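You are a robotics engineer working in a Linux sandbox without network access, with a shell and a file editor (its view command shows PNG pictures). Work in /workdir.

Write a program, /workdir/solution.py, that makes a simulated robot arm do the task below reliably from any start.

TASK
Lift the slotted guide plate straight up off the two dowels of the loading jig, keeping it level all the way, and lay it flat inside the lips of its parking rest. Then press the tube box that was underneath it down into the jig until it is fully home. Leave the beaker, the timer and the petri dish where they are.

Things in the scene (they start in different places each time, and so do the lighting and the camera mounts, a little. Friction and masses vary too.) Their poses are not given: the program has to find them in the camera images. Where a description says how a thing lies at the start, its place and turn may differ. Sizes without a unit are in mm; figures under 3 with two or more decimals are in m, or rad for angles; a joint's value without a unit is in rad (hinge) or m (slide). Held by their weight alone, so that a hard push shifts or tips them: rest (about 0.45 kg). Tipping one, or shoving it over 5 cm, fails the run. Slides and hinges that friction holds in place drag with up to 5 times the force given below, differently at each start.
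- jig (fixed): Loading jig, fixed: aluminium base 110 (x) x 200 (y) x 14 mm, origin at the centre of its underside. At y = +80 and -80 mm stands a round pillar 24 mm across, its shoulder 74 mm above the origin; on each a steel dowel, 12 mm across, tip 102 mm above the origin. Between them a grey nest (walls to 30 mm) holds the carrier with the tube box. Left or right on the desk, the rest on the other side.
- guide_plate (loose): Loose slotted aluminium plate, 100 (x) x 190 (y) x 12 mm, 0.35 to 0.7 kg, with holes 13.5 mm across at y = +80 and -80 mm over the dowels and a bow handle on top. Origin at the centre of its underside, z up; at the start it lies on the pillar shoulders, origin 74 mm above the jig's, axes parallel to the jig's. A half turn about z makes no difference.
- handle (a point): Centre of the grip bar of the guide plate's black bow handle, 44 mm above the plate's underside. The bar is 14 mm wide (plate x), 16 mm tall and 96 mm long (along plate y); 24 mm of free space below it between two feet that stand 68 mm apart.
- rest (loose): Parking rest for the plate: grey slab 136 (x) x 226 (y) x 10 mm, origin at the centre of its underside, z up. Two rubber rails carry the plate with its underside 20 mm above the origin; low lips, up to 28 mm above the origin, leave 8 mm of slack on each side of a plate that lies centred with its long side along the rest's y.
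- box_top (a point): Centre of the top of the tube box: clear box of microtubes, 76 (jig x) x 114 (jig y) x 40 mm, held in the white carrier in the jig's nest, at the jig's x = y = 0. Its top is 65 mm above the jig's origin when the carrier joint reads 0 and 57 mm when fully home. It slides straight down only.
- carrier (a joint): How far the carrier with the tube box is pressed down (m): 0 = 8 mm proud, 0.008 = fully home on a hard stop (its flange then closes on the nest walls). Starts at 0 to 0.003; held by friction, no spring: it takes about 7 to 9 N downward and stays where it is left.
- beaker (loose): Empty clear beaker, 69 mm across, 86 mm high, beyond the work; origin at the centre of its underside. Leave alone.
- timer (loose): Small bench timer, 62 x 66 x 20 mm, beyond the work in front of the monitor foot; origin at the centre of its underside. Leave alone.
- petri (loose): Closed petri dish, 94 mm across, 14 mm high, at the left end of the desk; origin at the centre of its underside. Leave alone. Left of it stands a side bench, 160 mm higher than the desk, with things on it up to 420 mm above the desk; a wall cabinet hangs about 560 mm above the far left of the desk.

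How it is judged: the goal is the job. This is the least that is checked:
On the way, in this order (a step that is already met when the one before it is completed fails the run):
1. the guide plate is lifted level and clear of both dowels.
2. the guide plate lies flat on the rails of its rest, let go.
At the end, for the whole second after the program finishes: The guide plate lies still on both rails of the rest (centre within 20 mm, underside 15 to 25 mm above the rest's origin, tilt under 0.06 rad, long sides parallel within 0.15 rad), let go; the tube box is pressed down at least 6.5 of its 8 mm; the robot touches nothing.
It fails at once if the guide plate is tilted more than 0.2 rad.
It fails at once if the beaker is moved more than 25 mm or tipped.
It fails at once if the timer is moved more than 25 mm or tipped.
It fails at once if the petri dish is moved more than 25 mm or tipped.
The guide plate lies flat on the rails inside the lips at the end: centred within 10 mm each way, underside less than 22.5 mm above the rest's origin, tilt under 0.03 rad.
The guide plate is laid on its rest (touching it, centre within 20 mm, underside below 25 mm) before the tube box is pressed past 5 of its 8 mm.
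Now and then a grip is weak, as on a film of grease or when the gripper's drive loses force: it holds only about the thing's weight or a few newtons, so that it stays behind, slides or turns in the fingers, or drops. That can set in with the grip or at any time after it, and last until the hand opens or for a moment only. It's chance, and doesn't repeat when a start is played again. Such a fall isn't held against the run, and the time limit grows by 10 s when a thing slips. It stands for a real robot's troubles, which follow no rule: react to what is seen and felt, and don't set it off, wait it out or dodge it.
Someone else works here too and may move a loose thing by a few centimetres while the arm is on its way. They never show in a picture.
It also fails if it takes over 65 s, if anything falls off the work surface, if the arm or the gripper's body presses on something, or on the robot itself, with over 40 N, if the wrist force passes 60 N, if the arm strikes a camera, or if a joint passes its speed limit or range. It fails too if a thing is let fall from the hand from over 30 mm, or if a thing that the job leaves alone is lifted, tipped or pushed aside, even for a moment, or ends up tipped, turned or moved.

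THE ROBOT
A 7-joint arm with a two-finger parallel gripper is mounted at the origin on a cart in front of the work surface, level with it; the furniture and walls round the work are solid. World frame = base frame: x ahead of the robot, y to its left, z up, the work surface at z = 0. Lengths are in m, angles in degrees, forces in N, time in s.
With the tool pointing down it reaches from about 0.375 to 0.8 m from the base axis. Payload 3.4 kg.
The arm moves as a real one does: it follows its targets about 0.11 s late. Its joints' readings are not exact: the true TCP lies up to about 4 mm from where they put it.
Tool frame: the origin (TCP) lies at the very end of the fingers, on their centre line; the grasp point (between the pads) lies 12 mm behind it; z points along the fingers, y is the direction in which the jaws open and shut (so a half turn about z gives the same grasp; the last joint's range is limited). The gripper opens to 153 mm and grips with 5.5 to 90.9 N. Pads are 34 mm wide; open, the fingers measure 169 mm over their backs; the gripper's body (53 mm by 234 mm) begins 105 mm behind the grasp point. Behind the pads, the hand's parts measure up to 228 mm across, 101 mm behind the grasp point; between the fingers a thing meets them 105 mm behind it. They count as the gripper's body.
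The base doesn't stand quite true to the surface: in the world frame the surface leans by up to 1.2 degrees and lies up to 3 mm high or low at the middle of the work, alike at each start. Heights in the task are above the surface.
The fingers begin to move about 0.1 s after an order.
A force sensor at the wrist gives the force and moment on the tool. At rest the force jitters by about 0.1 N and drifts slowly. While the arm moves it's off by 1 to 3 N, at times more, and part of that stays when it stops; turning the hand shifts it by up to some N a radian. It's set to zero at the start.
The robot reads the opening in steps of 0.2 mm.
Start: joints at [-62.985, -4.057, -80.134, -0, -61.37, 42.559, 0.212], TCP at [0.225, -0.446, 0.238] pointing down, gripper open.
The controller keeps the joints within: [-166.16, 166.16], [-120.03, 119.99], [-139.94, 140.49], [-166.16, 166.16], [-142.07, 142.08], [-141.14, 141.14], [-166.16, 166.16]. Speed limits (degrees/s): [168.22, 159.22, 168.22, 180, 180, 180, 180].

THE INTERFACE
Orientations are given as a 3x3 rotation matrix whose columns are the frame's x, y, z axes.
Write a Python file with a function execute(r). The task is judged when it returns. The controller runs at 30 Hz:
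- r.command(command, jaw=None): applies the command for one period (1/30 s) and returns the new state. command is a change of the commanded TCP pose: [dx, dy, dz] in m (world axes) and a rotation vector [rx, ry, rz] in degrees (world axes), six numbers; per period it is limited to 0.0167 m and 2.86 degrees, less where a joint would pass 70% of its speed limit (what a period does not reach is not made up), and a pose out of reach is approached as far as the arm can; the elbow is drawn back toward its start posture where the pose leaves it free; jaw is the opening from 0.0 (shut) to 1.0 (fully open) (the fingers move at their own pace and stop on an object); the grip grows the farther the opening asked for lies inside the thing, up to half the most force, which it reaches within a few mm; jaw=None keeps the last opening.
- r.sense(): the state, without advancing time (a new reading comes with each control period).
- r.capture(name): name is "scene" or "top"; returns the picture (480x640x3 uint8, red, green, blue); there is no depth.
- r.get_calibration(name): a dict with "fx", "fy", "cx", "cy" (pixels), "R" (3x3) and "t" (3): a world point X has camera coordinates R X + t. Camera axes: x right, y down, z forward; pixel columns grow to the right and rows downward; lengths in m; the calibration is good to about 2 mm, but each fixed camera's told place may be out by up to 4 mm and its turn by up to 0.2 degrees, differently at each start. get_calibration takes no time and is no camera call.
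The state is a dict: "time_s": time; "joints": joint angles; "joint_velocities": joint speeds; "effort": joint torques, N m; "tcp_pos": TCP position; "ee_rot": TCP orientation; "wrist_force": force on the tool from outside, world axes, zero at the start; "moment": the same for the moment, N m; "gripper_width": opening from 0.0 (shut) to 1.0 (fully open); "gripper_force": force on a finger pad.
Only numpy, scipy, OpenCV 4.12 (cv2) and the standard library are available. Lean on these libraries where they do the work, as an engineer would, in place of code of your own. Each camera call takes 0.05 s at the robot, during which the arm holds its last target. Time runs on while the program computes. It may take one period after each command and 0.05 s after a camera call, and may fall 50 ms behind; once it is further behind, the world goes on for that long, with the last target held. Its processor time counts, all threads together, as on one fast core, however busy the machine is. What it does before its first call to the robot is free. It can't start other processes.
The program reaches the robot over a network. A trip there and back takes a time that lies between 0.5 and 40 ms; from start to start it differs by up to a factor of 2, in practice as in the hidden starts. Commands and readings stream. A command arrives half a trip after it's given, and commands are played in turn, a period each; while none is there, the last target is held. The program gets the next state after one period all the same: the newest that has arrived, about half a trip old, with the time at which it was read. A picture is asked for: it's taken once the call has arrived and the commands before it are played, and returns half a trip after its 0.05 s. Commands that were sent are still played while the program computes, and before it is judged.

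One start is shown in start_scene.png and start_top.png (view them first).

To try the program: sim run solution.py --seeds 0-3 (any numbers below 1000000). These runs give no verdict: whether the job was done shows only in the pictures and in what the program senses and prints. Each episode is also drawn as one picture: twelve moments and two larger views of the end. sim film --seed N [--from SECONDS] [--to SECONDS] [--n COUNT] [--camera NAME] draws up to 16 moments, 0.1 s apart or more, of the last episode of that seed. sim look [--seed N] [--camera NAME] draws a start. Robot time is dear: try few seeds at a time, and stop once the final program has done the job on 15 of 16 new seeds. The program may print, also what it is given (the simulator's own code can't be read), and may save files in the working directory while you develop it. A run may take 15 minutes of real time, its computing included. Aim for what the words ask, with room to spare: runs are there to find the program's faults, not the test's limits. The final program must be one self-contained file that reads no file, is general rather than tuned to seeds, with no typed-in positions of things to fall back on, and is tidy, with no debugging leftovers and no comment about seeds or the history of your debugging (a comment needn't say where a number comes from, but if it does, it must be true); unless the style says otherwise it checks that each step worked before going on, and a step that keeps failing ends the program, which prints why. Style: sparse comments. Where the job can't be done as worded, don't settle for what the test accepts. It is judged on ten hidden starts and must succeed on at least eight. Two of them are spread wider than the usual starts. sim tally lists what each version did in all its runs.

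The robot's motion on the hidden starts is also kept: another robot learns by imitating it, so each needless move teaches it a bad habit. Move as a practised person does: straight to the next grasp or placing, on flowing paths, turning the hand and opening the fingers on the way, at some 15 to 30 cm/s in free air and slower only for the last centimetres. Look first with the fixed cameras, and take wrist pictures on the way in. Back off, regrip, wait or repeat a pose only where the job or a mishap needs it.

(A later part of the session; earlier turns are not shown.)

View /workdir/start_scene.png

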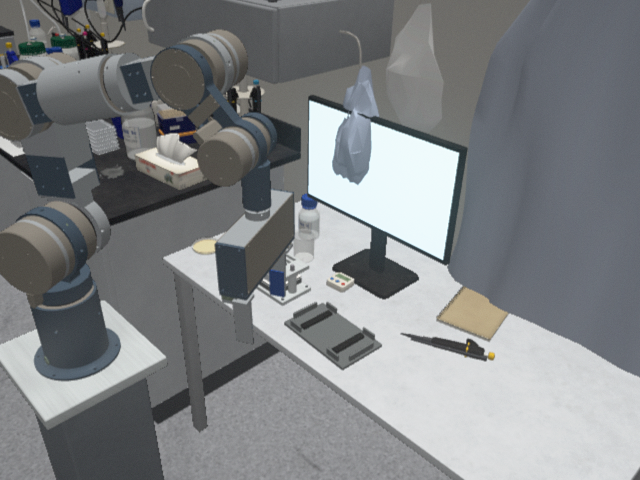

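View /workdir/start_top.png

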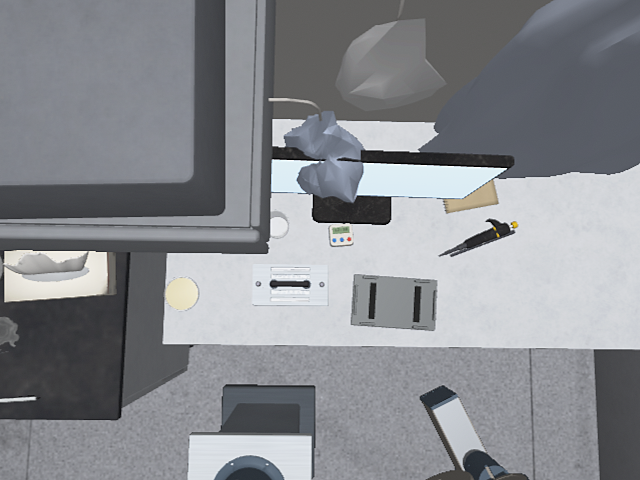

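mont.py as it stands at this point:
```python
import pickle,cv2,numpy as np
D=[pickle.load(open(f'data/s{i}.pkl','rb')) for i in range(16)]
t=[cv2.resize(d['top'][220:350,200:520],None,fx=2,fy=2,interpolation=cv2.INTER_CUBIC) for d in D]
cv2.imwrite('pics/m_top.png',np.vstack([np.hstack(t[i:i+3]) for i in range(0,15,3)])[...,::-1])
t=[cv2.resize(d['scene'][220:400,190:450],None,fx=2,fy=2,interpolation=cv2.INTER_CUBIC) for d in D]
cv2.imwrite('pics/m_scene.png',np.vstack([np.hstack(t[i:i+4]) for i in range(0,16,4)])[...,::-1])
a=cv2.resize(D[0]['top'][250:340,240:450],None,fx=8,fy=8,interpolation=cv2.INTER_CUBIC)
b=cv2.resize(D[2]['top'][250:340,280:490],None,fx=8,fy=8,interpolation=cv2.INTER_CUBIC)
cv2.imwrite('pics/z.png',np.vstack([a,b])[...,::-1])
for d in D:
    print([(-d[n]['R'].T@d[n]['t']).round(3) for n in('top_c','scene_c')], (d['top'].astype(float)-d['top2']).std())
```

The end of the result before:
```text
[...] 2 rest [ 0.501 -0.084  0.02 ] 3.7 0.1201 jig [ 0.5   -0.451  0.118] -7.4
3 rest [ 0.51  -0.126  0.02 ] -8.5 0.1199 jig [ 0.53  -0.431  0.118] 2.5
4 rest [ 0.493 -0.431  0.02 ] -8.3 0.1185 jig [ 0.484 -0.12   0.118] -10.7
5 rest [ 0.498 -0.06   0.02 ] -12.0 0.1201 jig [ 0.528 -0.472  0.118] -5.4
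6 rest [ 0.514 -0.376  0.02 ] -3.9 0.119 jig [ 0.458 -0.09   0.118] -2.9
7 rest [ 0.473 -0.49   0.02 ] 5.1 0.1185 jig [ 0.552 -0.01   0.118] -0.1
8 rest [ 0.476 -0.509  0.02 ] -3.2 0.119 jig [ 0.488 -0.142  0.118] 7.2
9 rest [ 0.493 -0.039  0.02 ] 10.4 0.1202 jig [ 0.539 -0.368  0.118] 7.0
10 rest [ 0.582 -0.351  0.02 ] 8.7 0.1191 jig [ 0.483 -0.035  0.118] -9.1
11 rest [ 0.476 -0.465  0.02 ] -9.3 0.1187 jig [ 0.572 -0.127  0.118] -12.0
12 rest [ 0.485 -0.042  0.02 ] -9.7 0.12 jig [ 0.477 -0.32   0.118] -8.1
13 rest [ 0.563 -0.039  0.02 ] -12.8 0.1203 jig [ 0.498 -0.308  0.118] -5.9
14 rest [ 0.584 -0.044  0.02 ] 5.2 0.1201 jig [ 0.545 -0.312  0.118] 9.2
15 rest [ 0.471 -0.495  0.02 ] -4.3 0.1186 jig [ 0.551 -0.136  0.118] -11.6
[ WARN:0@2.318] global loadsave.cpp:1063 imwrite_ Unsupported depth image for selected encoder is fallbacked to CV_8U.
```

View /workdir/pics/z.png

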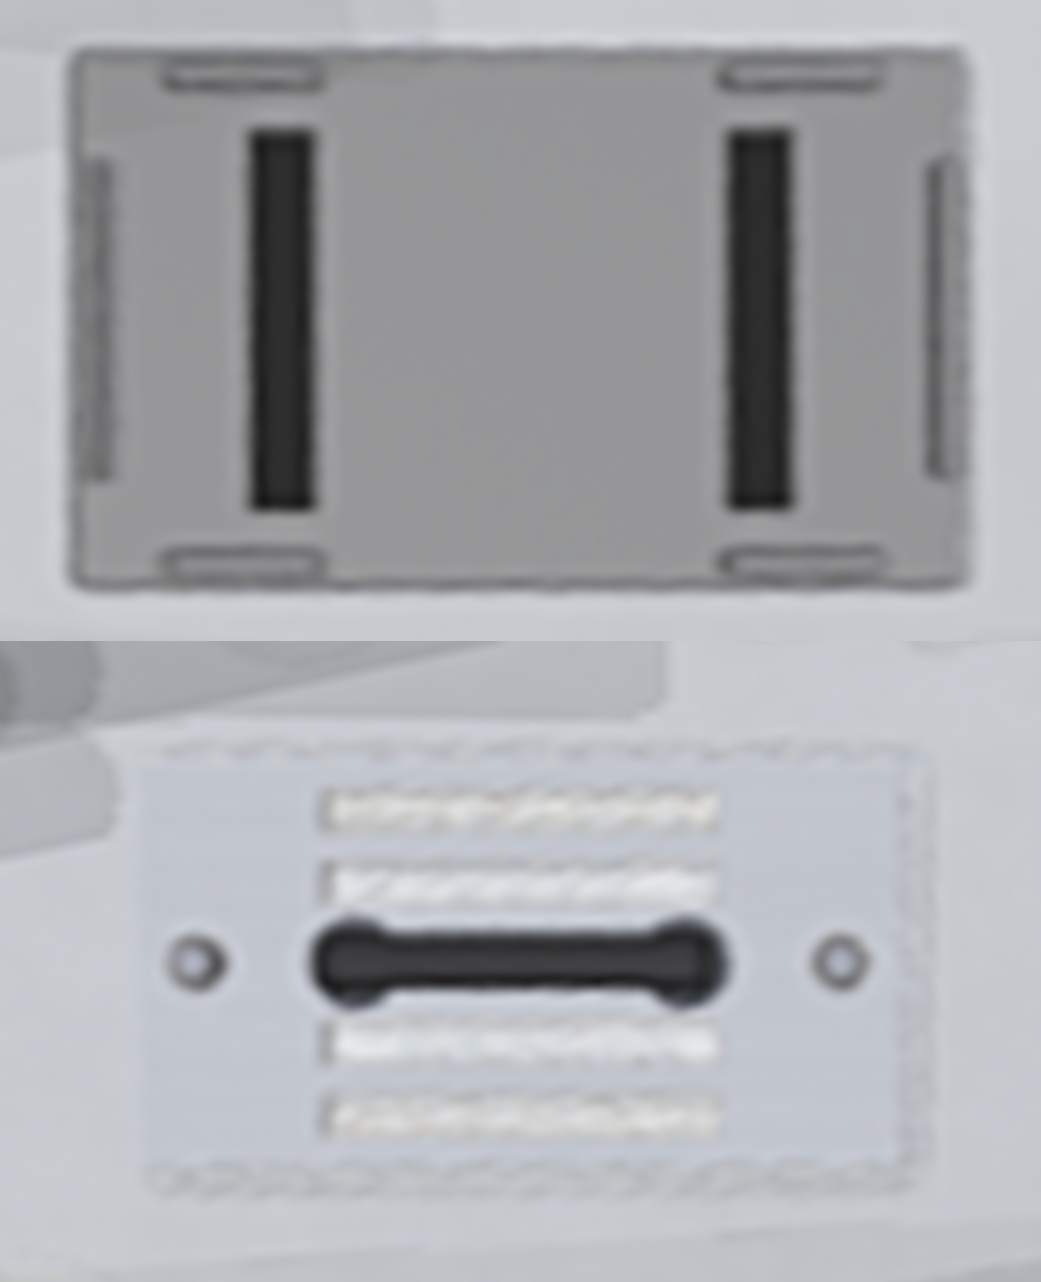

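```bash
cd /workdir; cat > vis.py <<'E'
"""Move the guide plate from the jig to its rest, then press the tube box home."""
from collections import namedtuple
from itertools import product

import cv2
import numpy as np
from scipy.interpolate import BSpline
from scipy.optimize import least_squares
from scipy.spatial.transform import Rotation

cv2.setNumThreads(1)
MM = 1e-3
UP = np.array([0.0, 0.0, 1.0])

Pose = namedtuple("Pose", "p R")


def turn(rotvec):
    return Rotation.from_rotvec(rotvec).as_matrix()


def yaw_of(R):
    return np.arctan2(-R[0, 1], R[1, 1])


def box(dx, dy, z0, z1, y=0):
    return MM * np.array(list(product((-dx / 2, dx / 2), (y - dy / 2, y + dy / 2), (z0, z1))))


def cylinder(d, z0, z1, y):
    angles = np.arange(8) * np.pi / 4
    return MM * np.array([(d / 2 * np.cos(a), y + d / 2 * np.sin(a), z) for a in angles for z in (z0, z1)])


# A shape is a union of convex parts that looks darker than what surrounds it.
HANDLE = [box(14, 96, 36, 52)] + [part for y in (-41, 41) for part in (box(14, 14, 12, 36, y), cylinder(22, 12, 15, y))]
DOWELS = [cylinder(13.5, 12, 26, y) for y in (-80, 80)]
RAILS = [box(96, 16, 10, 20, y) for y in (-60, 60)]
SLAB = [box(136, 226, 0, 10)]


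class View:
    """One calibrated picture."""

    def __init__(self, image, calibration):
        self.grey = cv2.cvtColor(image, cv2.COLOR_RGB2GRAY).astype(np.float32)
        self.R, self.t = np.asarray(calibration["R"]), np.asarray(calibration["t"])
        self.f = np.array([calibration["fx"], calibration["fy"]])
        self.c = np.array([calibration["cx"], calibration["cy"]])

    def project(self, points):
        q = points @ self.R.T + self.t
        return self.f * q[..., :2] / q[..., 2:] + self.c

    def sample(self, pixels):
        return cv2.remap(self.grey, pixels.astype(np.float32), None, cv2.INTER_CUBIC, borderMode=cv2.BORDER_REPLICATE)

    def outline(self, shape, pose):
        """Model points on a shape's silhouette, and their outward normals in the picture."""
        hulls, points, normals, owners = [], [], [], []
        for i, part in enumerate(shape):
            uv = self.project(part @ pose.R.T + pose.p)
            a = cv2.convexHull(uv.astype(np.float32), returnPoints=False).ravel()
            b = np.roll(a, -1)
            side = uv[b] - uv[a]
            length = np.linalg.norm(side, axis=1)
            normal = np.c_[side[:, 1], -side[:, 0]] / length[:, None]
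            hulls.append((normal, np.sum(normal * uv[a], axis=1)))
            count = np.round(length / 1.5).astype(int)
            k = np.repeat(np.arange(len(a)), count)
            along = (np.arange(len(k)) - (np.cumsum(count) - count)[k] + 0.5) / count[k]
            points.append(part[a[k]] + along[:, None] * (part[b[k]] - part[a[k]]))
            normals.append(normal[k])
            owners.append(np.full(len(k), i))
        points, normals, owners = map(np.concatenate, (points, normals, owners))
        uv = self.project(points @ pose.R.T + pose.p)
        free = np.all([((uv @ n.T - d).max(axis=1) > 0) | (owners == i) for i, (n, d) in enumerate(hulls)], axis=0)
        return points[free], normals[free]

    def edges(self, shapes, pose, reach):
        """Pair outline points with the dark-to-light step found within reach pixels of each."""
        points, normals = map(np.concatenate, zip(*(self.outline(shape, pose) for shape in shapes)))
        uv = self.project(points @ pose.R.T + pose.p)
        steps = np.arange(-reach - 0.75, reach + 0.8, 0.125)
        profile = self.sample(uv[:, None] + steps[:, None] * normals[:, None])
        rise = profile[:, 12:] - profile[:, :-12]
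        best, rows = rise.argmax(axis=1), np.arange(len(uv))
        found = (rise[rows, best] > 0.1 * profile[rows, best + 12] + 3) & (best > 0) & (best < rise.shape[1] - 1)
        seen = uv + steps[best + 6, None] * normals
        return points[found], normals[found], seen[found], len(uv)


def edge_field(grey):
    g = np.log(cv2.GaussianBlur(grey, (0, 0), 0.8).clip(0) + 20)
    field = np.dstack([cv2.Sobel(g, cv2.CV_32F, 1, 0), cv2.Sobel(g, cv2.CV_32F, 0, 1)])
    return field / np.sqrt(np.sum(field ** 2, axis=2, keepdims=True) + 1.0)


def search(view, shapes, centre, span, yaws, cell=4 * MM):
    """Best level pose within span of centre, by matching edge directions in a plan view."""
    half = np.hypot(*np.abs(np.vstack([p for s in shapes for p in s])[:, :2]).max(axis=0)) + 3 * cell
    n = int(half / cell)
    nx, ny = (np.asarray(span) / cell).astype(int)
    grid = np.mgrid[-nx - n:nx + n + 1, -ny - n:ny + n + 1, 0:1][..., 0].transpose(1, 2, 0) * cell
    plan = edge_field(view.sample(view.project(centre + grid + shapes[-1][0][:, 2].mean() * UP)))
    best = (-np.inf, None)
    for yaw in yaws:
        R = turn(yaw * UP)
        drawing = np.full((2 * n + 1, 2 * n + 1), 200, np.uint8)
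        for shape, shade in zip(shapes, (120, 40)[-len(shapes):]):
            for part in shape:
                corners = np.round(16 * ((part @ R.T)[:, 1::-1] / cell + n)).astype(np.int32)
                cv2.fillConvexPoly(drawing, cv2.convexHull(corners), shade, cv2.LINE_8, 4)
        score = cv2.matchTemplate(plan, edge_field(drawing.astype(np.float32)), cv2.TM_CCORR_NORMED)
        _, peak, _, (j, i) = cv2.minMaxLoc(score)
        if peak > best[0]:
            best = (peak, Pose(centre + cell * np.array([i - nx, j - ny, 0]), R))
    return best


def refine(views, shapes, pose, free=(0, 1, 5), reaches=(3, 1.5, 1.5)):
    """Fit the outlines to the pictures; returns the pose and the share of outline that matches."""
    def moved(x):
        d = np.zeros(6)
        d[list(free)] = x
        return Pose(pose.p + d[:3], turn(d[3:]) @ pose.R)

    def misfit(x):
        p, R = moved(x)
        return np.concatenate([np.sum((view.project(points @ R.T + p) - seen) * normals, axis=1)
                               for view, (points, normals, seen, _) in zip(views, pairs)])

    for reach in reaches:
        pairs = [view.edges(shapes, pose, reach) for view in views]
        if sum(len(pair[0]) for pair in pairs) < 12:
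            return pose, 0.0
        fit = least_squares(misfit, np.zeros(len(free)), loss="cauchy", f_scale=reach / 3, x_scale="jac", max_nfev=8, ftol=1e-3)
        pose = moved(fit.x)
    return pose, np.sum(np.abs(fit.fun) < 0.7) / sum(pair[3] for pair in pairs)
E
cat > tv.py <<'E'
from vis import *
import pickle,time
T=[]
for i in range(16):
    d=pickle.load(open(f'data/s{i}.pkl','rb'))
    t=time.process_time()
    v=View(d['top'],d['top_c']); s=View(d['scene'],d['scene_c'])
    ya=np.radians(np.arange(-40,41,5))
    a,P=search(v,[HANDLE],np.array([.54,-.25,.074]),(.16,.42),ya)
    b,Q=search(v,[SLAB,RAILS],np.array([.54,-.25,0]),(.16,.42),ya)
    t1=time.process_time()
    P1,qa=refine([v],[HANDLE,DOWELS],P); Q1,qb=refine([v],[SLAB,RAILS],Q)
    t2=time.process_time()
    P2,_=refine([v],[HANDLE],P1);P3,_=refine([v],[DOWELS],P1,reaches=(1.5,1.5))
    f=lambda P:(P.p*1e3).round(1).tolist()+[float(np.degrees(yaw_of(P.R)).round(2))]
    df=lambda A,B:(np.array(f(A))-f(B)).round(2)
    Qz,_=refine([v],[SLAB,RAILS],Q1,free=(0,1,2,5))
    if P1.p[1]<Q1.p[1]: S,q=refine([s],[HANDLE,DOWELS],P1,reaches=(4,3,1.5,1.5)); e=df(S,P1)
    else: S,q=refine([s],[SLAB,RAILS],Q1,reaches=(4,3,1.5,1.5)); e=df(S,Q1)
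    print(i,f"{a:.2f} {qa:.2f}",f(P1),df(P2,P3),f"| {b:.2f} {qb:.2f}",f(Q1),'z',f(Qz)[2],'scene',e,round(q,2),f"{t1-t:.3f} {t2-t1:.3f}")
E
python3 tv.py
```

```text
0 0.86 0.99 [546.3, -27.0, 74.0, -12.35] [-0.4  -1.4   0.   -0.19] | 0.80 0.99 [472.8, -368.7, 0.0, 5.63] z -2.9 scene [-2.2  -1.5   0.   -0.58] 0.64 0.174 0.030
1 0.81 0.99 [560.0, -362.0, 74.0, 11.3] [-0.2   0.7   0.    0.04] | 0.81 1.00 [474.6, -30.5, 0.0, -2.26] z 4.4 scene [ 0.4  -8.6   0.   -0.59] 0.57 0.153 0.025
2 0.87 0.99 [500.2, -454.6, 74.0, -7.42] [-0.1   0.5   0.   -0.22] | 0.78 0.98 [501.6, -84.0, 0.0, 3.58] z 7.9 scene [-10.6   -2.5    0.    -0.65] 0.74 0.151 0.024
3 0.84 0.98 [529.7, -434.2, 74.0, 2.16] [-0.1   0.4   0.   -0.13] | 0.71 0.98 [510.7, -125.7, 0.0, -8.5] z 11.0 scene [-7.8  -3.5   0.   -0.95] 0.8 0.149 0.023
4 0.89 0.97 [483.9, -118.4, 74.0, -10.77] [-0.2  -0.2   0.   -0.03] | 0.76 0.89 [492.3, -431.7, 0.0, -8.42] z -4.3 scene [-3.   -9.    0.   -0.15] 0.67 0.148 0.022
5 0.81 0.95 [528.2, -476.5, 74.0, -5.5] [ 0.1   0.6   0.   -0.04] | 0.70 0.91 [498.1, -60.0, 0.0, -11.72] z 15.3 scene [-8.2  -6.6   0.   -0.63] 0.83 0.146 0.024
6 0.80 0.95 [458.2, -88.4, 74.0, -3.02] [ 0.  -0.9  0.  -0.2] | 0.77 0.96 [514.0, -376.8, 0.0, -4.13] z 2.4 scene [ 3.8  7.3  0.  -0.6] 0.68 0.145 0.023
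7 0.75 0.96 [552.4, -6.2, 74.0, 0.15] [-0.1  -0.8   0.    0.44] | 0.79 0.88 [473.5, -491.7, 0.0, 5.04] z -5.4 scene [-2.8  -4.1   0.   -0.83] 0.64 0.144 0.022
8 0.91 0.97 [487.7, -140.6, 74.0, 7.29] [-0.1   0.3   0.   -0.13] | 0.77 0.84 [475.6, -510.2, 0.0, -3.15] z -0.6 scene [ 1.1  -5.7   0.   -0.51] 0.65 0.158 0.026
9 0.80 0.97 [539.9, -371.5, 74.0, 6.93] [-0.4  1.   0.  -0.3] | 0.74 0.83 [493.5, -39.0, 0.0, 10.49] z 17.6 scene [-9.8  -0.8   0.   -0.64] 0.68 0.164 0.027
10 0.91 0.97 [483.7, -32.7, 74.0, -8.89] [ 0.2  -0.7   0.   -0.07] | 0.76 0.94 [581.9, -351.8, 0.0, 8.51] z -1.6 scene [ 4.6  1.1  0.  -0.7] 0.73 0.149 0.022
11 0.82 0.96 [572.5, -125.5, 74.0, -11.9] [-0.2  -0.3   0.    0.01] | 0.83 0.96 [476.4, -466.5, 0.0, -9.32] z -7.3 scene [-2.6 -4.4  0.  -0.4] 0.6 0.149 0.021
12 0.89 0.99 [476.6, -322.6, 74.0, -8.38] [ 0.1   0.1   0.   -0.06] | 0.82 0.99 [484.3, -41.6, 0.0, -9.79] z 7.0 scene [ -4.5  -10.1    0.    -0.33] 0.67 0.149 0.019
13 0.87 0.97 [497.3, -309.9, 74.0, -6.0] [ 0.2   0.4   0.   -0.34] | 0.71 0.91 [563.4, -38.7, 0.0, -12.39] z 11.3 scene [-7.3 -4.1  0.  -0.4] 0.73 0.185 0.032
14 0.86 0.99 [545.9, -314.5, 74.0, 9.13] [-0.2   0.7   0.   -0.08] | 0.70 0.94 [583.9, -43.8, 0.0, 5.62] z 6.8 scene [ 0.2  -1.2   0.   -0.52] 0.76 0.155 0.025
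15 0.80 0.99 [552.2, -135.0, 74.0, -11.71] [-0.2  -0.5   0.   -0.08] | 0.69 0.89 [470.8, -495.8, 0.0, -3.86] z 3.0 scene [-6.4  -9.4   0.   -0.67] 0.6 0.152 0.025
```

```bash
cd /workdir; cat > logwrap.py <<'E'


_execute = execute
class _Log:
    def __init__(s, r): s.r=r; s.L=[]; s.I=[]
    def command(s, c, jaw=None):
        st=s.r.command(c, jaw); s.L.append((np.array(c), jaw, st)); return st
    def sense(s): return s.r.sense()
    def get_calibration(s,n): return s.r.get_calibration(n)
    def capture(s,n):
        im=s.r.capture(n); s.I.append((n,s.r.sense()['time_s'],im)); return im
def execute(r):
    import pickle
    l=_Log(r); s0=r.sense(); c={n:r.get_calibration(n) for n in('top','scene')}
    try: _execute(l)
    finally:
        k=int(abs(c['top']['t'][0])*1e9)%1000000
        pickle.dump(dict(L=l.L,I=l.I,c=c,s0=s0),open(f'/workdir/data/r{k}.pkl','wb')); print('logid',k)
E
cat > go.sh <<'E'
#!/bin/bash
# go.sh seeds file...
s=$1; shift; cat "$@" logwrap.py > dev.py
sim run dev.py --seeds $s | tee last.txt
awk '/^seed/{s=$2; gsub(":","",s)} /logid/{print "mv data/r"$2".pkl data/run"s".pkl"}' last.txt | sh
E
chmod +x go.sh
cat > probe.py <<'E'

def execute(r):
    v=View(r.capture('top'),r.get_calibration('top'))
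    a,P=search(v,[HANDLE],np.array([.54,-.25,.074]),(.16,.42),np.radians(np.arange(-20,21,5)))
    P,q=refine([v],[HANDLE,DOWELS],P)
    s=r.sense(); p=s['tcp_pos'].copy(); R=s['ee_rot']
    Rg=P.R@turn(-np.pi/2*UP)@np.diag([-1,1,-1])
    rv=Rotation.from_matrix(Rg@R.T).as_rotvec(degrees=True)
    g=P.p+.030*UP
    c=np.array([p,g+.13*UP,g+.1*UP,g]); sp=BSpline([0]*4+[1]*4,c,3)
    N=75; u=np.linspace(0,1,N+1); u=u**3*(10-15*u+6*u*u)
    for i in range(N): s=r.command(np.r_[sp(u[i+1])-sp(u[i]),rv*(u[i+1]-u[i])],55/153)
    for i in range(10): s=r.command(np.zeros(6))
    r.capture('top');r.capture('scene')
    print('plate',P.p,'err',s['tcp_pos']-g)
    f0=s['wrist_force']
    for i in range(90):
        s=r.command([0,0,-.0004,0,0,0])
        if s['wrist_force'][2]-f0[2]>3: break
    print('touch',s['tcp_pos'],s['time_s'])
    for i in range(8): s=r.command(np.zeros(6))
    for i in range(8): s=r.command([0,0,.001,0,0,0])
    for i in range(8): s=r.command(np.zeros(6))
    f0=s['wrist_force'];w=55
    while w>10:
        w-=.8; s=r.command(np.zeros(6),w/153)
        if np.linalg.norm(s['wrist_force']-f0)>4: break
    for i in range(12): s=r.command(np.zeros(6))
    r.capture('top');r.capture('scene')
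E
cat > dump.py <<'E'
import pickle,sys,numpy as np
np.set_printoptions(linewidth=200,suppress=True)
d=pickle.load(open(f'data/run{sys.argv[1]}.pkl','rb'));p=d['s0']['tcp_pos'].copy()
a,b=float(sys.argv[2]),float(sys.argv[3]);k=int(sys.argv[4]) if len(sys.argv)>4 else 1
f=lambda v,w,n:' '.join(f'{x:{w}.{n}f}' for x in v)
for i,(c,j,s) in enumerate(d['L']):
    p+=c[:3]
    if a<=s['time_s']<=b and i%k==0: print(f"{s['time_s']:.2f} p",f(s['tcp_pos']*1e3,6,1),'e',f((p-s['tcp_pos'])*1e3,5,1),'F',f(s['wrist_force'],5,1),'M',f(s['moment'],5,2),f"j {(-1 if j is None else j*153):.1f} w {s['gripper_width']*153:.1f} g {s['gripper_force']:.1f}")
E
./go.sh 2 vis.py probe.py; python3 dump.py 2 0 3.5 4; python3 dump.py 2 3.5 20
```

```text
seed 2: ran (9.57 s)
  peaks (forces smoothed over 0.04 s; joint_speed as a share of its limit): {'wrist_N': 14.28, 'joint_speed': 0.23}
  printed:
    plate [ 0.50019991 -0.45455567  0.074     ] err [ 0.00044462 -0.00049997  0.00061383]
    touch [ 0.50020127 -0.45466354  0.08078398] 5.0833
    logid 934876
seed 2 drawn, picture: /workdir/pics/film_17_2.png
1 run
0.09 p  225.4 -446.2  238.3 e   0.0   0.0  -0.0 F   0.0   0.1  -0.1 M  0.00  0.00 -0.00 j 55.0 w 153.1 g 0.0
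0.23 p  225.5 -446.2  238.4 e   2.1  -0.0  -0.1 F  -0.2   0.0  -0.0 M -0.00  0.02 -0.00 j 55.0 w 146.9 g 0.0
0.36 p  228.6 -446.5  238.6 e   8.4  -0.0  -0.5 F  -1.0  -0.2  -0.1 M  0.00  0.07 -0.01 j 55.0 w 120.0 g 0.0
0.49 p  240.2 -446.9  238.5 e  16.5  -0.2  -0.8 F  -1.0  -0.3  -0.2 M  0.00  0.09  0.01 j 55.0 w 90.5 g 0.0
0.62 p  262.2 -447.5  237.9 e  24.3  -0.5  -1.2 F  -1.1   0.4   0.4 M  0.01  0.08  0.00 j 55.0 w 61.7 g 0.0
0.76 p  293.9 -448.4  236.9 e  30.1  -0.7  -1.9 F  -0.5  -0.4  -0.1 M  0.00  0.05 -0.00 j 55.0 w 55.4 g 0.0
0.89 p  332.6 -449.5  234.8 e  32.1  -0.9  -3.1 F   0.4  -0.8   0.7 M -0.00  0.02 -0.01 j 55.0 w 55.0 g 0.0
1.02 p  373.7 -450.7  231.3 e  30.1  -0.9  -4.6 F   0.3  -0.2   0.7 M  0.01 -0.02 -0.00 j 55.0 w 55.0 g 0.0
1.16 p  412.4 -451.8  225.6 e  24.9  -0.9  -6.5 F  -0.0  -0.5   0.5 M  0.00 -0.06 -0.00 j 55.0 w 55.0 g 0.0
1.29 p  445.0 -452.7  217.2 e  18.2  -0.7  -8.7 F   1.1  -1.1   0.4 M  0.00 -0.06 -0.00 j 55.0 w 55.0 g 0.0
1.43 p  469.4 -453.5  206.0 e  11.4  -0.5 -10.8 F   0.7  -0.8  -0.6 M  0.01 -0.06 -0.00 j 55.0 w 55.0 g 0.0
1.56 p  485.1 -453.5  192.1 e   6.3  -0.8 -12.6 F   0.3   0.5  -0.1 M  0.02 -0.04 -0.01 j 55.0 w 55.0 g 0.0
1.69 p  494.5 -453.8  176.3 e   2.4  -0.6 -13.9 F   0.4  -0.5  -0.2 M  0.00 -0.04 -0.01 j 55.0 w 55.0 g 0.0
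1.82 p  499.0 -454.0  159.5 e   0.1  -0.5 -14.0 F   0.6  -0.1  -0.5 M -0.00 -0.02  0.00 j 55.0 w 55.0 g 0.0
1.96 p  500.5 -453.8  142.5 e  -0.6  -0.7 -12.3 F  -0.4  -0.2   0.1 M  0.01 -0.01 -0.00 j 55.0 w 55.0 g 0.0
2.09 p  500.8 -453.8  127.5 e  -0.6  -0.7  -9.5 F   0.1  -0.2  -0.3 M  0.00 -0.01 -0.01 j 55.0 w 55.0 g 0.0
2.23 p  500.5 -453.7  115.9 e  -0.3  -0.8  -6.2 F  -0.3   0.1  -0.5 M  0.01 -0.00 -0.00 j 55.0 w 55.0 g 0.0
2.36 p  500.5 -453.9  108.7 e  -0.3  -0.6  -3.4 F  -0.2  -0.1  -0.3 M  0.01  0.00 -0.01 j 55.0 w 55.0 g 0.0
2.49 p  500.5 -454.4  105.4 e  -0.3  -0.2  -1.4 F  -0.2  -0.2  -0.4 M  0.01  0.00  0.00 j 55.0 w 55.0 g 0.0
2.62 p  500.5 -454.8  104.7 e  -0.3   0.2  -0.7 F  -0.2  -0.3  -0.0 M -0.00  0.00 -0.01 j -1.0 w 55.0 g 0.0
2.76 p  500.6 -455.0  104.7 e  -0.4   0.4  -0.7 F  -0.0  -0.2  -0.0 M  0.01  0.01  0.00 j -1.0 w 55.0 g 0.0
2.89 p  500.6 -455.1  104.6 e  -0.4   0.5  -0.6 F  -0.2  -0.2  -0.1 M  0.01  0.01 -0.01 j -1.0 w 55.0 g 0.0
3.15 p  500.5 -455.0  104.1 e  -0.3   0.4  -1.7 F   0.2  -0.3   0.2 M  0.01  0.00 -0.01 j -1.0 w 55.0 g 0.0
3.28 p  500.3 -454.7  102.4 e  -0.1   0.2  -1.6 F   0.0  -0.4  -0.0 M  0.00  0.00 -0.00 j -1.0 w 55.0 g 0.0
3.42 p  500.0 -454.4  100.4 e   0.2  -0.1  -1.2 F   0.1  -0.3   0.0 M  0.00  0.01 -0.01 j -1.0 w 55.0 g 0.0
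3.52 p  499.9 -454.4   99.2 e   0.3  -0.2  -1.2 F   0.2  -0.2   0.2 M  0.01  0.00 -0.00 j -1.0 w 55.0 g 0.0
3.55 p  499.9 -454.3   98.8 e   0.3  -0.2  -1.2 F   0.0  -0.3   0.1 M  0.01  0.00 -0.00 j -1.0 w 55.0 g 0.0
3.58 p  499.9 -454.4   98.5 e   0.3  -0.2  -1.3 F  -0.0  -0.3   0.2 M  0.00 -0.00 -0.01 j -1.0 w 55.0 g 0.0
3.62 p  500.0 -454.4   98.1 e   0.2  -0.1  -1.3 F  -0.1  -0.5   0.3 M  0.01  0.00 -0.01 j -1.0 w 55.0 g 0.0
3.65 p  500.0 -454.5   97.8 e   0.2  -0.1  -1.4 F  -0.0  -0.5   0.2 M  0.00 -0.00 -0.01 j -1.0 w 55.0 g 0.0
3.68 p  500.0 -454.5   97.4 e   0.2  -0.0  -1.4 F  -0.1  -0.6   0.3 M  0.00  0.00 -0.00 j -1.0 w 55.0 g 0.0
3.72 p  500.1 -454.5   97.0 e   0.1  -0.0  -1.4 F  -0.1  -0.5   0.2 M  0.00 -0.01 -0.00 j -1.0 w 55.0 g 0.0
3.75 p  500.1 -454.6   96.6 e   0.1   0.0  -1.4 F  -0.2  -0.2   0.3 M  0.01 -0.01 -0.01 j -1.0 w 55.0 g 0.0
3.78 p  500.1 -454.6   96.2 e   0.1   0.0  -1.4 F  -0.3  -0.1   0.3 M  0.01 -0.00 -0.00 j -1.0 w 55.0 g 0.0
3.82 p  500.1 -454.6   95.8 e   0.1   0.0  -1.4 F  -0.2  -0.2   0.3 M  0.00 -0.00  0.00 j -1.0 w 55.0 g 0.0
3.85 p  500.1 -454.6   95.4 e   0.1   0.0  -1.4 F  -0.2  -0.2   0.5 M  0.01 -0.00 -0.00 j -1.0 w 55.0 g 0.0
3.88 p  500.1 -454.6   95.0 e   0.1   0.0  -1.4 F  -0.2  -0.1   0.4 M  0.00 -0.00 -0.01 j -1.0 w 55.0 g 0.0
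3.92 p  500.1 -454.6   94.6 e   0.1   0.1  -1.4 F  -0.2  -0.1   0.3 M  0.00  0.01  0.00 j -1.0 w 55.0 g 0.0
3.95 p  500.1 -454.6   94.2 e   0.1   0.1  -1.4 F  -0.0  -0.1   0.3 M  0.01 -0.00 -0.00 j -1.0 w 55.0 g 0.0
3.98 p  500.2 -454.6   93.8 e   0.0   0.1  -1.4 F   0.0  -0.1   0.1 M  0.01  0.01  0.00 j -1.0 w 55.0 g 0.0
4.02 p  500.2 -454.6   93.4 e   0.0   0.1  -1.4 F  -0.1  -0.2  -0.0 M  0.00  0.00 -0.01 j -1.0 w 55.0 g 0.0
4.05 p  500.2 -454.6   93.0 e   0.0   0.1  -1.4 F   0.2  -0.5   0.0 M  0.01  0.00  0.00 j -1.0 w 55.0 g 0.0
4.08 p  500.2 -454.6   92.6 e   0.0   0.1  -1.4 F   0.1  -0.4   0.1 M  0.01 -0.00 -0.00 j -1.0 w 55.0 g 0.0
4.12 p  500.2 -454.6   92.2 e   0.0   0.1  -1.4 F  -0.1  -0.4   0.3 M  0.01  0.00  0.00 j -1.0 w 55.0 g 0.0
4.15 p  500.2 -454.6   91.8 e   0.0   0.1  -1.4 F  -0.2  -0.3   0.2 M  0.01 -0.00 -0.01 j -1.0 w 55.0 g 0.0
4.18 p  500.2 -454.6   91.4 e   0.0   0.1  -1.4 F  -0.4  -0.3   0.3 M  0.01 -0.01 -0.01 j -1.0 w 55.0 g 0.0
4.22 p  500.2 -454.6   91.0 e   0.0   0.1  -1.4 F  -0.1  -0.2   0.2 M -0.00  0.01 -0.00 j -1.0 w 55.0 g 0.0
4.25 p  500.2 -454.6   90.6 e   0.0   0.1  -1.4 F  -0.1  -0.2   0.2 M  0.01  0.00 -0.01 j -1.0 w 55.0 g 0.0
4.28 p  500.2 -454.7   90.2 e   0.0   0.1  -1.4 F   0.1  -0.1   0.3 M  0.00  0.00  0.00 j -1.0 w 55.0 g 0.0
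4.32 p  500.2 -454.6   89.8 e   0.0   0.1  -1.4 F  -0.0  -0.2   0.3 M  0.01  0.00 -0.01 j -1.0 w 55.0 g 0.0
4.35 p  500.2 -454.7   89.4 e   0.0   0.1  -1.4 F  -0.0  -0.2   0.1 M  0.01  0.00 -0.00 j -1.0 w 55.0 g 0.0
4.38 p  500.2 -454.6   89.0 e   0.0   0.1  -1.4 F  -0.0  -0.3   0.2 M  0.01 -0.01  0.00 j -1.0 w 55.0 g 0.0
4.42 p  500.2 -454.7   88.6 e   0.0   0.1  -1.4 F   0.0  -0.3   0.2 M  0.00 -0.00 -0.00 j -1.0 w 55.0 g 0.0
4.45 p  500.2 -454.7   88.2 e   0.0   0.1  -1.4 F   0.1   0.0   0.2 M  0.00 -0.00 -0.00 j -1.0 w 55.0 g 0.0
4.48 p  500.2 -454.7   87.8 e   0.0   0.1  -1.4 F  -0.1  -0.1   0.4 M  0.01 -0.00 -0.00 j -1.0 w 55.0 g 0.0
4.52 p  500.2 -454.6   87.4 e   0.0   0.1  -1.4 F  -0.2  -0.1   0.4 M  0.01 -0.00  0.00 j -1.0 w 55.0 g 0.0
4.55 p  500.2 -454.7   87.0 e   0.0   0.1  -1.4 F  -0.0  -0.1   0.2 M -0.00 -0.00 -0.00 j -1.0 w 55.0 g 0.0
4.58 p  500.2 -454.7   86.6 e   0.0   0.1  -1.4 F  -0.1  -0.1   0.4 M  0.00 -0.01 -0.00 j -1.0 w 55.0 g 0.0
4.62 p  500.2 -454.7   86.2 e   0.0   0.1  -1.4 F   0.0  -0.3   0.4 M  0.01 -0.00 -0.00 j -1.0 w 55.0 g 0.0
4.65 p  500.2 -454.7   85.8 e   0.0   0.1  -1.4 F   0.0  -0.3   0.3 M  0.00  0.00 -0.00 j -1.0 w 55.0 g 0.0
4.68 p  500.2 -454.7   85.4 e   0.0   0.1  -1.4 F  -0.1  -0.3   0.3 M  0.01 -0.00 -0.00 j -1.0 w 55.0 g 0.0
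4.72 p  500.2 -454.7   85.0 e   0.0   0.1  -1.4 F   0.1  -0.4   0.4 M  0.00  0.01 -0.00 j -1.0 w 55.0 g 0.0
4.75 p  500.2 -454.7   84.6 e   0.0   0.1  -1.4 F   0.0  -0.2   0.2 M  0.01  0.01 -0.00 j -1.0 w 55.0 g 0.0
4.78 p  500.2 -454.7   84.2 e   0.0   0.1  -1.4 F   0.1  -0.2   0.1 M -0.00 -0.01 -0.01 j -1.0 w 55.0 g 0.0
4.82 p  500.2 -454.7   83.8 e   0.0   0.1  -1.4 F   0.2  -0.0   0.1 M  0.00 -0.00 -0.01 j -1.0 w 55.0 g 0.0
4.85 p  500.2 -454.7   83.4 e   0.0   0.1  -1.4 F   0.1  -0.1  -0.0 M  0.00  0.00 -0.00 j -1.0 w 55.0 g 0.0
4.88 p  500.2 -454.7   83.0 e   0.0   0.1  -1.4 F   0.2  -0.4   0.2 M  0.01  0.00 -0.00 j -1.0 w 55.0 g 0.0
4.92 p  500.2 -454.7   82.6 e   0.0   0.1  -1.4 F  -0.0  -0.4   0.0 M  0.00  0.00 -0.00 j -1.0 w 55.0 g 0.0
4.95 p  500.2 -454.7   82.2 e   0.0   0.1  -1.4 F  -0.1  -0.2   0.0 M  0.01 -0.00  0.00 j -1.0 w 55.0 g 0.0
4.98 p  500.2 -454.7   81.8 e   0.0   0.1  -1.4 F  -0.1  -0.4  -0.2 M  0.00  0.00  0.00 j -1.0 w 55.0 g 0.0
5.02 p  500.2 -454.7   81.4 e   0.0   0.1  -1.4 F  -0.2  -0.1  -0.1 M  0.00  0.00 -0.01 j -1.0 w 55.0 g 0.0
5.05 p  500.2 -454.7   81.0 e   0.0   0.1  -1.4 F  -0.3  -0.2   0.2 M  0.01 -0.00 -0.00 j -1.0 w 55.0 g 0.1
5.08 p  500.2 -454.7   80.8 e  -0.0   0.1  -1.6 F  -1.1   0.7  11.2 M  0.38  0.30  0.01 j -1.0 w 55.0 g 5.7
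5.12 p  500.2 -454.7   80.7 e  -0.0   0.1  -1.5 F  -2.2   1.6  13.6 M  0.65  0.58  0.00 j -1.0 w 55.0 g 6.8
5.15 p  500.2 -454.7   80.7 e  -0.0   0.1  -1.6 F  -2.2   1.6  13.7 M  0.64  0.57  0.00 j -1.0 w 55.0 g 6.9
5.18 p  500.2 -454.7   80.7 e  -0.0   0.1  -1.5 F  -2.2   1.6  13.6 M  0.64  0.58  0.01 j -1.0 w 55.0 g 6.8
5.22 p  500.2 -454.7   80.7 e  -0.0   0.1  -1.6 F  -2.3   1.6  13.7 M  0.64  0.58 -0.00 j -1.0 w 55.0 g 6.8
5.25 p  500.2 -454.7   80.7 e  -0.0   0.1  -1.6 F  -2.3   1.8  13.8 M  0.66  0.61 -0.00 j -1.0 w 55.0 g 6.8
5.28 p  500.2 -454.7   80.7 e  -0.0   0.1  -1.6 F  -2.4   1.8  13.9 M  0.69  0.62  0.00 j -1.0 w 55.0 g 6.9
5.32 p  500.2 -454.7   80.7 e  -0.0   0.1  -1.6 F  -2.4   1.9  13.8 M  0.71  0.65 -0.00 j -1.0 w 55.0 g 6.9
5.35 p  500.2 -454.7   80.7 e  -0.0   0.1  -1.6 F  -2.5   2.0  13.9 M  0.72  0.67  0.00 j -1.0 w 55.0 g 6.9
5.38 p  500.2 -454.7   80.7 e  -0.0   0.1  -0.5 F  -2.5   1.9  13.9 M  0.73  0.68  0.00 j -1.0 w 55.0 g 6.9
5.42 p  500.2 -454.7   80.7 e  -0.0   0.1   0.5 F  -2.6   2.0  13.9 M  0.73  0.68  0.00 j -1.0 w 55.0 g 6.9
5.45 p  500.2 -454.7   80.8 e  -0.0   0.1   1.4 F  -2.8   2.3  12.1 M  0.79  0.75  0.01 j -1.0 w 55.0 g 6.0
5.48 p  500.2 -454.7   80.8 e  -0.0   0.1   2.4 F  -2.2   1.8   6.8 M  0.56  0.53 -0.00 j -1.0 w 55.0 g 3.4
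5.52 p  500.2 -454.7   81.0 e  -0.0   0.1   3.2 F  -1.2   0.6   1.1 M  0.21  0.20  0.01 j -1.0 w 55.0 g 0.5
5.55 p  500.4 -454.8   81.2 e  -0.2   0.3   4.0 F  -0.0  -0.4  -0.2 M -0.01 -0.02 -0.00 j -1.0 w 55.0 g 0.0
5.58 p  500.3 -454.8   81.7 e  -0.1   0.2   4.5 F  -0.3  -0.1  -0.1 M -0.00 -0.02 -0.00 j -1.0 w 55.0 g 0.0
5.62 p  500.1 -454.6   82.4 e   0.1   0.1   4.8 F  -0.2  -0.2  -0.3 M  0.01  0.00 -0.00 j -1.0 w 55.0 g 0.0
5.65 p  500.0 -454.5   83.3 e   0.2  -0.1   3.9 F  -0.3   0.0  -0.4 M  0.01  0.02 -0.01 j -1.0 w 55.0 g 0.0
5.68 p  500.0 -454.5   84.5 e   0.2  -0.1   2.7 F  -0.1  -0.2  -0.1 M  0.03  0.03 -0.01 j -1.0 w 55.0 g 0.0
5.72 p  500.2 -454.7   85.6 e  -0.0   0.1   1.6 F   0.0  -0.4   0.4 M  0.02  0.01 -0.01 j -1.0 w 55.0 g 0.0
5.75 p  500.5 -454.9   86.5 e  -0.3   0.4   0.7 F   0.0  -0.5   0.4 M  0.00 -0.00 -0.01 j -1.0 w 55.0 g 0.0
5.78 p  500.7 -455.1   87.2 e  -0.5   0.6  -0.0 F  -0.0  -0.3   0.7 M -0.01 -0.02 -0.00 j -1.0 w 55.0 g 0.0
5.82 p  500.8 -455.2   87.6 e  -0.6   0.7  -0.4 F  -0.0  -0.4   0.3 M -0.00 -0.00 -0.01 j -1.0 w 55.0 g 0.0
5.85 p  500.8 -455.2   87.7 e  -0.6   0.6  -0.5 F  -0.2  -0.5   0.4 M -0.00 -0.00 -0.00 j -1.0 w 55.0 g 0.0
5.88 p  500.7 -455.1   87.7 e  -0.5   0.5  -0.5 F  -0.1  -0.4   0.1 M  0.02  0.01 -0.01 j -1.0 w 55.0 g 0.0
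5.92 p  500.6 -455.0   87.7 e  -0.4   0.5  -0.5 F  -0.3  -0.3   0.1 M  0.01  0.01 -0.00 j 54.2 w 55.0 g 0.0
5.95 p  500.5 -455.0   87.7 e  -0.3   0.4  -0.5 F  -0.3  -0.2   0.1 M  0.01  0.00 -0.01 j 53.4 w 55.0 g 0.0
5.98 p  500.5 -454.9   87.7 e  -0.3   0.4  -0.5 F  -0.2  -0.2   0.1 M  0.00  0.00 -0.00 j 52.6 w 55.0 g 0.0
6.02 p  500.5 -454.9   87.7 e  -0.3   0.4  -0.5 F  -0.2  -0.2   0.1 M  0.01  0.00 -0.00 j 51.8 w 54.7 g 0.0
6.05 p  500.5 -454.9   87.7 e  -0.3   0.4  -0.5 F  -0.3  -0.2   0.2 M  0.01 -0.00  0.00 j 51.0 w 54.1 g 0.0
6.08 p  500.4 -454.9   87.6 e  -0.2   0.3  -0.5 F  -0.3  -0.3   0.0 M  0.00 -0.01  0.00 j 50.2 w 53.5 g 0.0
6.12 p  500.4 -454.9   87.6 e  -0.2   0.3  -0.4 F  -0.3  -0.2   0.1 M  0.01  0.00 -0.01 j 49.4 w 52.7 g 0.0
6.15 p  500.4 -454.9   87.6 e  -0.2   0.3  -0.4 F  -0.2  -0.1   0.1 M -0.00 -0.00 -0.00 j 48.6 w 51.9 g 0.0
6.18 p  500.4 -454.8   87.6 e  -0.2   0.3  -0.4 F  -0.2  -0.1   0.1 M  0.01  0.00 -0.00 j 47.8 w 51.1 g 0.0
6.22 p  500.4 -454.8   87.6 e  -0.2   0.3  -0.4 F  -0.1  -0.3   0.1 M  0.00  0.00 -0.00 j 47.0 w 50.3 g 0.0
6.25 p  500.3 -454.8   87.6 e  -0.1   0.2  -0.4 F  -0.1  -0.3   0.1 M  0.01 -0.00 -0.01 j 46.2 w 49.5 g 0.0
6.28 p  500.3 -454.8   87.6 e  -0.1   0.2  -0.4 F  -0.2  -0.2   0.1 M  0.01 -0.00  0.00 j 45.4 w 48.7 g 0.0
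6.32 p  500.3 -454.7   87.5 e  -0.1   0.2  -0.3 F  -0.1  -0.3   0.0 M  0.01  0.00 -0.00 j 44.6 w 47.9 g 0.0
6.35 p  500.3 -454.7   87.5 e  -0.1   0.2  -0.3 F  -0.1  -0.2   0.1 M  0.01  0.01 -0.00 j 43.8 w 47.1 g 0.0
6.38 p  500.2 -454.7   87.5 e  -0.0   0.2  -0.3 F  -0.1  -0.3   0.1 M  0.01  0.00  0.00 j 43.0 w 46.3 g 0.0
6.42 p  500.2 -454.7   87.5 e  -0.0   0.1  -0.3 F  -0.1  -0.3   0.0 M  0.00  0.01  0.00 j 42.2 w 45.5 g 0.0
6.45 p  500.2 -454.7   87.5 e  -0.0   0.1  -0.3 F  -0.1  -0.3   0.1 M  0.01 -0.01 -0.01 j 41.4 w 44.7 g 0.0
6.48 p  500.2 -454.7   87.5 e  -0.0   0.1  -0.3 F  -0.1  -0.3   0.1 M  0.01  0.01 -0.00 j 40.6 w 43.9 g 0.0
6.52 p  500.2 -454.7   87.5 e  -0.0   0.1  -0.3 F  -0.2  -0.3   0.0 M  0.00 -0.00 -0.01 j 39.8 w 43.1 g 0.0
6.55 p  500.2 -454.7   87.5 e   0.0   0.1  -0.3 F  -0.1  -0.3   0.0 M  0.01  0.00 -0.00 j 39.0 w 42.3 g 0.0
6.58 p  500.2 -454.6   87.5 e   0.0   0.1  -0.3 F  -0.1  -0.3  -0.0 M  0.01 -0.00 -0.01 j 38.2 w 41.5 g 0.0
6.62 p  500.2 -454.6   87.5 e   0.0   0.1  -0.3 F  -0.2  -0.3   0.0 M  0.01  0.00 -0.01 j 37.4 w 40.7 g 0.0
6.65 p  500.2 -454.6   87.5 e   0.0   0.1  -0.3 F  -0.1  -0.3  -0.0 M  0.01  0.01 -0.01 j 36.6 w 39.9 g 0.0
6.68 p  500.2 -454.6   87.5 e   0.0   0.1  -0.3 F  -0.2  -0.3  -0.0 M  0.01 -0.01 -0.00 j 35.8 w 39.1 g 0.0
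6.72 p  500.1 -454.6   87.5 e   0.1   0.1  -0.3 F  -0.0  -0.3   0.0 M  0.01 -0.00 -0.01 j 35.0 w 38.3 g 0.0
6.75 p  500.1 -454.6   87.5 e   0.1   0.1  -0.3 F  -0.1  -0.3   0.1 M  0.00  0.00 -0.01 j 34.2 w 37.5 g 0.0
6.78 p  500.1 -454.6   87.5 e   0.1   0.0  -0.3 F  -0.1  -0.4   0.0 M  0.01  0.01 -0.00 j 33.4 w 36.8 g 0.0
6.82 p  500.1 -454.6   87.5 e   0.1   0.0  -0.3 F  -0.0  -0.2   0.0 M  0.01  0.00 -0.01 j 32.6 w 36.0 g 0.0
6.85 p  500.1 -454.6   87.5 e   0.1   0.0  -0.3 F  -0.1  -0.4   0.1 M  0.01 -0.01 -0.01 j 31.8 w 35.2 g 0.0
6.88 p  500.1 -454.6   87.5 e   0.1   0.0  -0.3 F  -0.1  -0.3   0.0 M  0.00 -0.00  0.00 j 31.0 w 34.4 g 0.0
6.92 p  500.1 -454.6   87.5 e   0.1   0.0  -0.3 F  -0.0  -0.3   0.1 M  0.01  0.00 -0.01 j 30.2 w 33.6 g 0.0
6.95 p  500.1 -454.6   87.5 e   0.1   0.0  -0.3 F  -0.1  -0.3  -0.0 M  0.01  0.00 -0.00 j 29.4 w 32.8 g 0.0
6.98 p  500.1 -454.6   87.5 e   0.1   0.0  -0.3 F  -0.1  -0.3   0.1 M  0.01  0.00 -0.00 j 28.6 w 32.0 g 0.0
7.02 p  500.1 -454.5   87.4 e   0.1  -0.0  -0.3 F  -0.1  -0.3   0.1 M  0.01  0.00 -0.00 j 27.8 w 31.2 g 0.0
7.05 p  500.1 -454.5   87.4 e   0.1  -0.0  -0.3 F  -0.1  -0.4   0.1 M  0.01  0.01 -0.00 j 27.0 w 30.4 g 0.0
7.08 p  500.1 -454.5   87.4 e   0.1  -0.0  -0.3 F  -0.2  -0.2   0.1 M  0.00 -0.00 -0.01 j 26.2 w 29.6 g 0.0
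7.12 p  500.1 -454.5   87.4 e   0.1  -0.0  -0.2 F  -0.1  -0.3   0.1 M  0.01 -0.00 -0.01 j 25.4 w 28.8 g 0.0
7.15 p  500.0 -454.5   87.4 e   0.2  -0.0  -0.2 F  -0.1  -0.2   0.1 M  0.01 -0.00 -0.00 j 24.6 w 28.0 g 0.0
7.18 p  500.0 -454.5   87.4 e   0.2  -0.0  -0.2 F  -0.2  -0.3   0.1 M  0.00 -0.00 -0.00 j 23.8 w 27.2 g 0.0
7.22 p  500.0 -454.5   87.4 e   0.2  -0.0  -0.2 F  -0.1  -0.2   0.1 M  0.01 -0.00 -0.01 j 23.0 w 26.4 g 0.0
7.25 p  500.0 -454.5   87.4 e   0.2  -0.0  -0.2 F  -0.2  -0.3   0.0 M  0.00  0.00 -0.00 j 22.2 w 25.6 g 0.0
7.28 p  500.0 -454.5   87.4 e   0.2  -0.1  -0.2 F  -0.2  -0.3   0.1 M  0.01  0.00 -0.00 j 21.4 w 24.7 g 0.0
7.32 p  500.0 -454.5   87.4 e   0.2  -0.1  -0.2 F  -0.3  -0.3   0.0 M  0.01 -0.01  0.00 j 20.6 w 23.9 g 0.0
7.35 p  500.0 -454.5   87.4 e   0.2  -0.1  -0.2 F  -0.2  -0.2   0.1 M -0.00 -0.00 -0.00 j 19.8 w 23.1 g 0.0
7.38 p  500.0 -454.5   87.4 e   0.2  -0.1  -0.2 F  -0.1  -0.3   0.1 M -0.00  0.00 -0.00 j 19.0 w 22.3 g 0.0
7.42 p  500.0 -454.5   87.4 e   0.2  -0.1  -0.2 F  -0.1  -0.3   0.0 M  0.01 -0.00 -0.00 j 18.2 w 21.5 g 0.0
7.45 p  500.0 -454.5   87.4 e   0.2  -0.1  -0.2 F  -0.2  -0.3   0.1 M  0.01  0.01 -0.01 j 17.4 w 20.7 g 0.0
7.48 p  500.0 -454.5   87.4 e   0.2  -0.0  -0.2 F  -0.2  -0.2   0.0 M  0.01  0.00 -0.01 j 16.6 w 19.9 g 0.0
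7.52 p  500.0 -454.5   87.4 e   0.2  -0.0  -0.2 F  -0.1  -0.2   0.0 M  0.00  0.00 -0.01 j 15.8 w 19.1 g 0.0
7.55 p  500.0 -454.5   87.4 e   0.2  -0.0  -0.2 F  -0.2  -0.2   0.1 M  0.00 -0.01 -0.01 j 15.0 w 18.3 g 0.0
7.58 p  500.0 -454.5   87.3 e   0.2  -0.0  -0.1 F  -0.1  -0.2   0.1 M  0.01 -0.00 -0.01 j 14.2 w 17.5 g 0.0
7.62 p  500.0 -454.5   87.3 e   0.2  -0.0  -0.1 F  -1.9  -0.3   1.6 M  0.01  0.43 -0.03 j 13.4 w 16.7 g 0.9
7.65 p  499.8 -454.5   87.3 e   0.4  -0.1  -0.1 F  -1.9  -0.1   1.6 M  0.04  0.40 -0.02 j 12.6 w 15.9 g 0.9
7.68 p  499.7 -454.5   87.2 e   0.5  -0.1  -0.0 F  -1.8  -0.3   1.4 M  0.04  0.38 -0.03 j 11.8 w 15.1 g 0.8
7.72 p  499.7 -454.5   87.2 e   0.5  -0.1  -0.0 F  -2.6   0.2   2.0 M  0.08  0.58 -0.04 j 11.0 w 14.3 g 1.2
7.75 p  499.6 -454.5   87.2 e   0.6  -0.1  -0.0 F  -3.1   0.5   2.9 M  0.15  0.65 -0.20 j 10.2 w 13.7 g 24.8
7.78 p  499.6 -454.5   87.2 e   0.6  -0.1  -0.0 F  -2.2   0.7   2.1 M  0.22  0.46 -0.19 j -1.0 w 13.5 g 45.5
7.82 p  499.6 -454.5   87.2 e   0.6  -0.1  -0.0 F  -2.0   0.9   1.7 M  0.25  0.45 -0.18 j -1.0 w 13.5 g 45.5
7.85 p  499.6 -454.5   87.2 e   0.6  -0.1  -0.0 F  -2.2   1.0   1.9 M  0.27  0.47 -0.18 j -1.0 w 13.5 g 45.4
7.88 p  499.6 -454.5   87.2 e   0.6  -0.1  -0.0 F  -2.2   1.0   2.2 M  0.29  0.49 -0.18 j -1.0 w 13.5 g 45.4
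7.92 p  499.6 -454.5   87.2 e   0.6  -0.1  -0.0 F  -2.3   1.2   2.1 M  0.33  0.49 -0.18 j -1.0 w 13.5 g 45.4
7.95 p  499.6 -454.5   87.2 e   0.6  -0.1  -0.1 F  -2.3   1.4   2.1 M  0.38  0.50 -0.18 j -1.0 w 13.5 g 45.4
7.98 p  499.6 -454.5   87.2 e   0.6  -0.1  -0.0 F  -2.3   1.7   2.2 M  0.43  0.53 -0.18 j -1.0 w 13.5 g 45.5
8.02 p  499.6 -454.5   87.2 e   0.6  -0.1  -0.0 F  -2.5   1.8   2.3 M  0.48  0.54 -0.19 j -1.0 w 13.5 g 45.5
8.05 p  499.6 -454.5   87.2 e   0.6  -0.0  -0.0 F  -2.5   2.0   2.3 M  0.51  0.55 -0.18 j -1.0 w 13.5 g 45.5
8.08 p  499.6 -454.5   87.2 e   0.6  -0.0  -0.0 F  -2.6   2.0   2.3 M  0.50  0.58 -0.17 j -1.0 w 13.5 g 45.5
8.12 p  499.6 -454.5   87.2 e   0.6  -0.0  -0.1 F  -2.6   2.2   2.3 M  0.53  0.58 -0.19 j -1.0 w 13.5 g 45.5
8.15 p  499.6 -454.5   87.2 e   0.6  -0.0  -0.0 F  -2.5   2.2   2.3 M  0.56  0.59 -0.18 j -1.0 w 13.5 g 45.5
```

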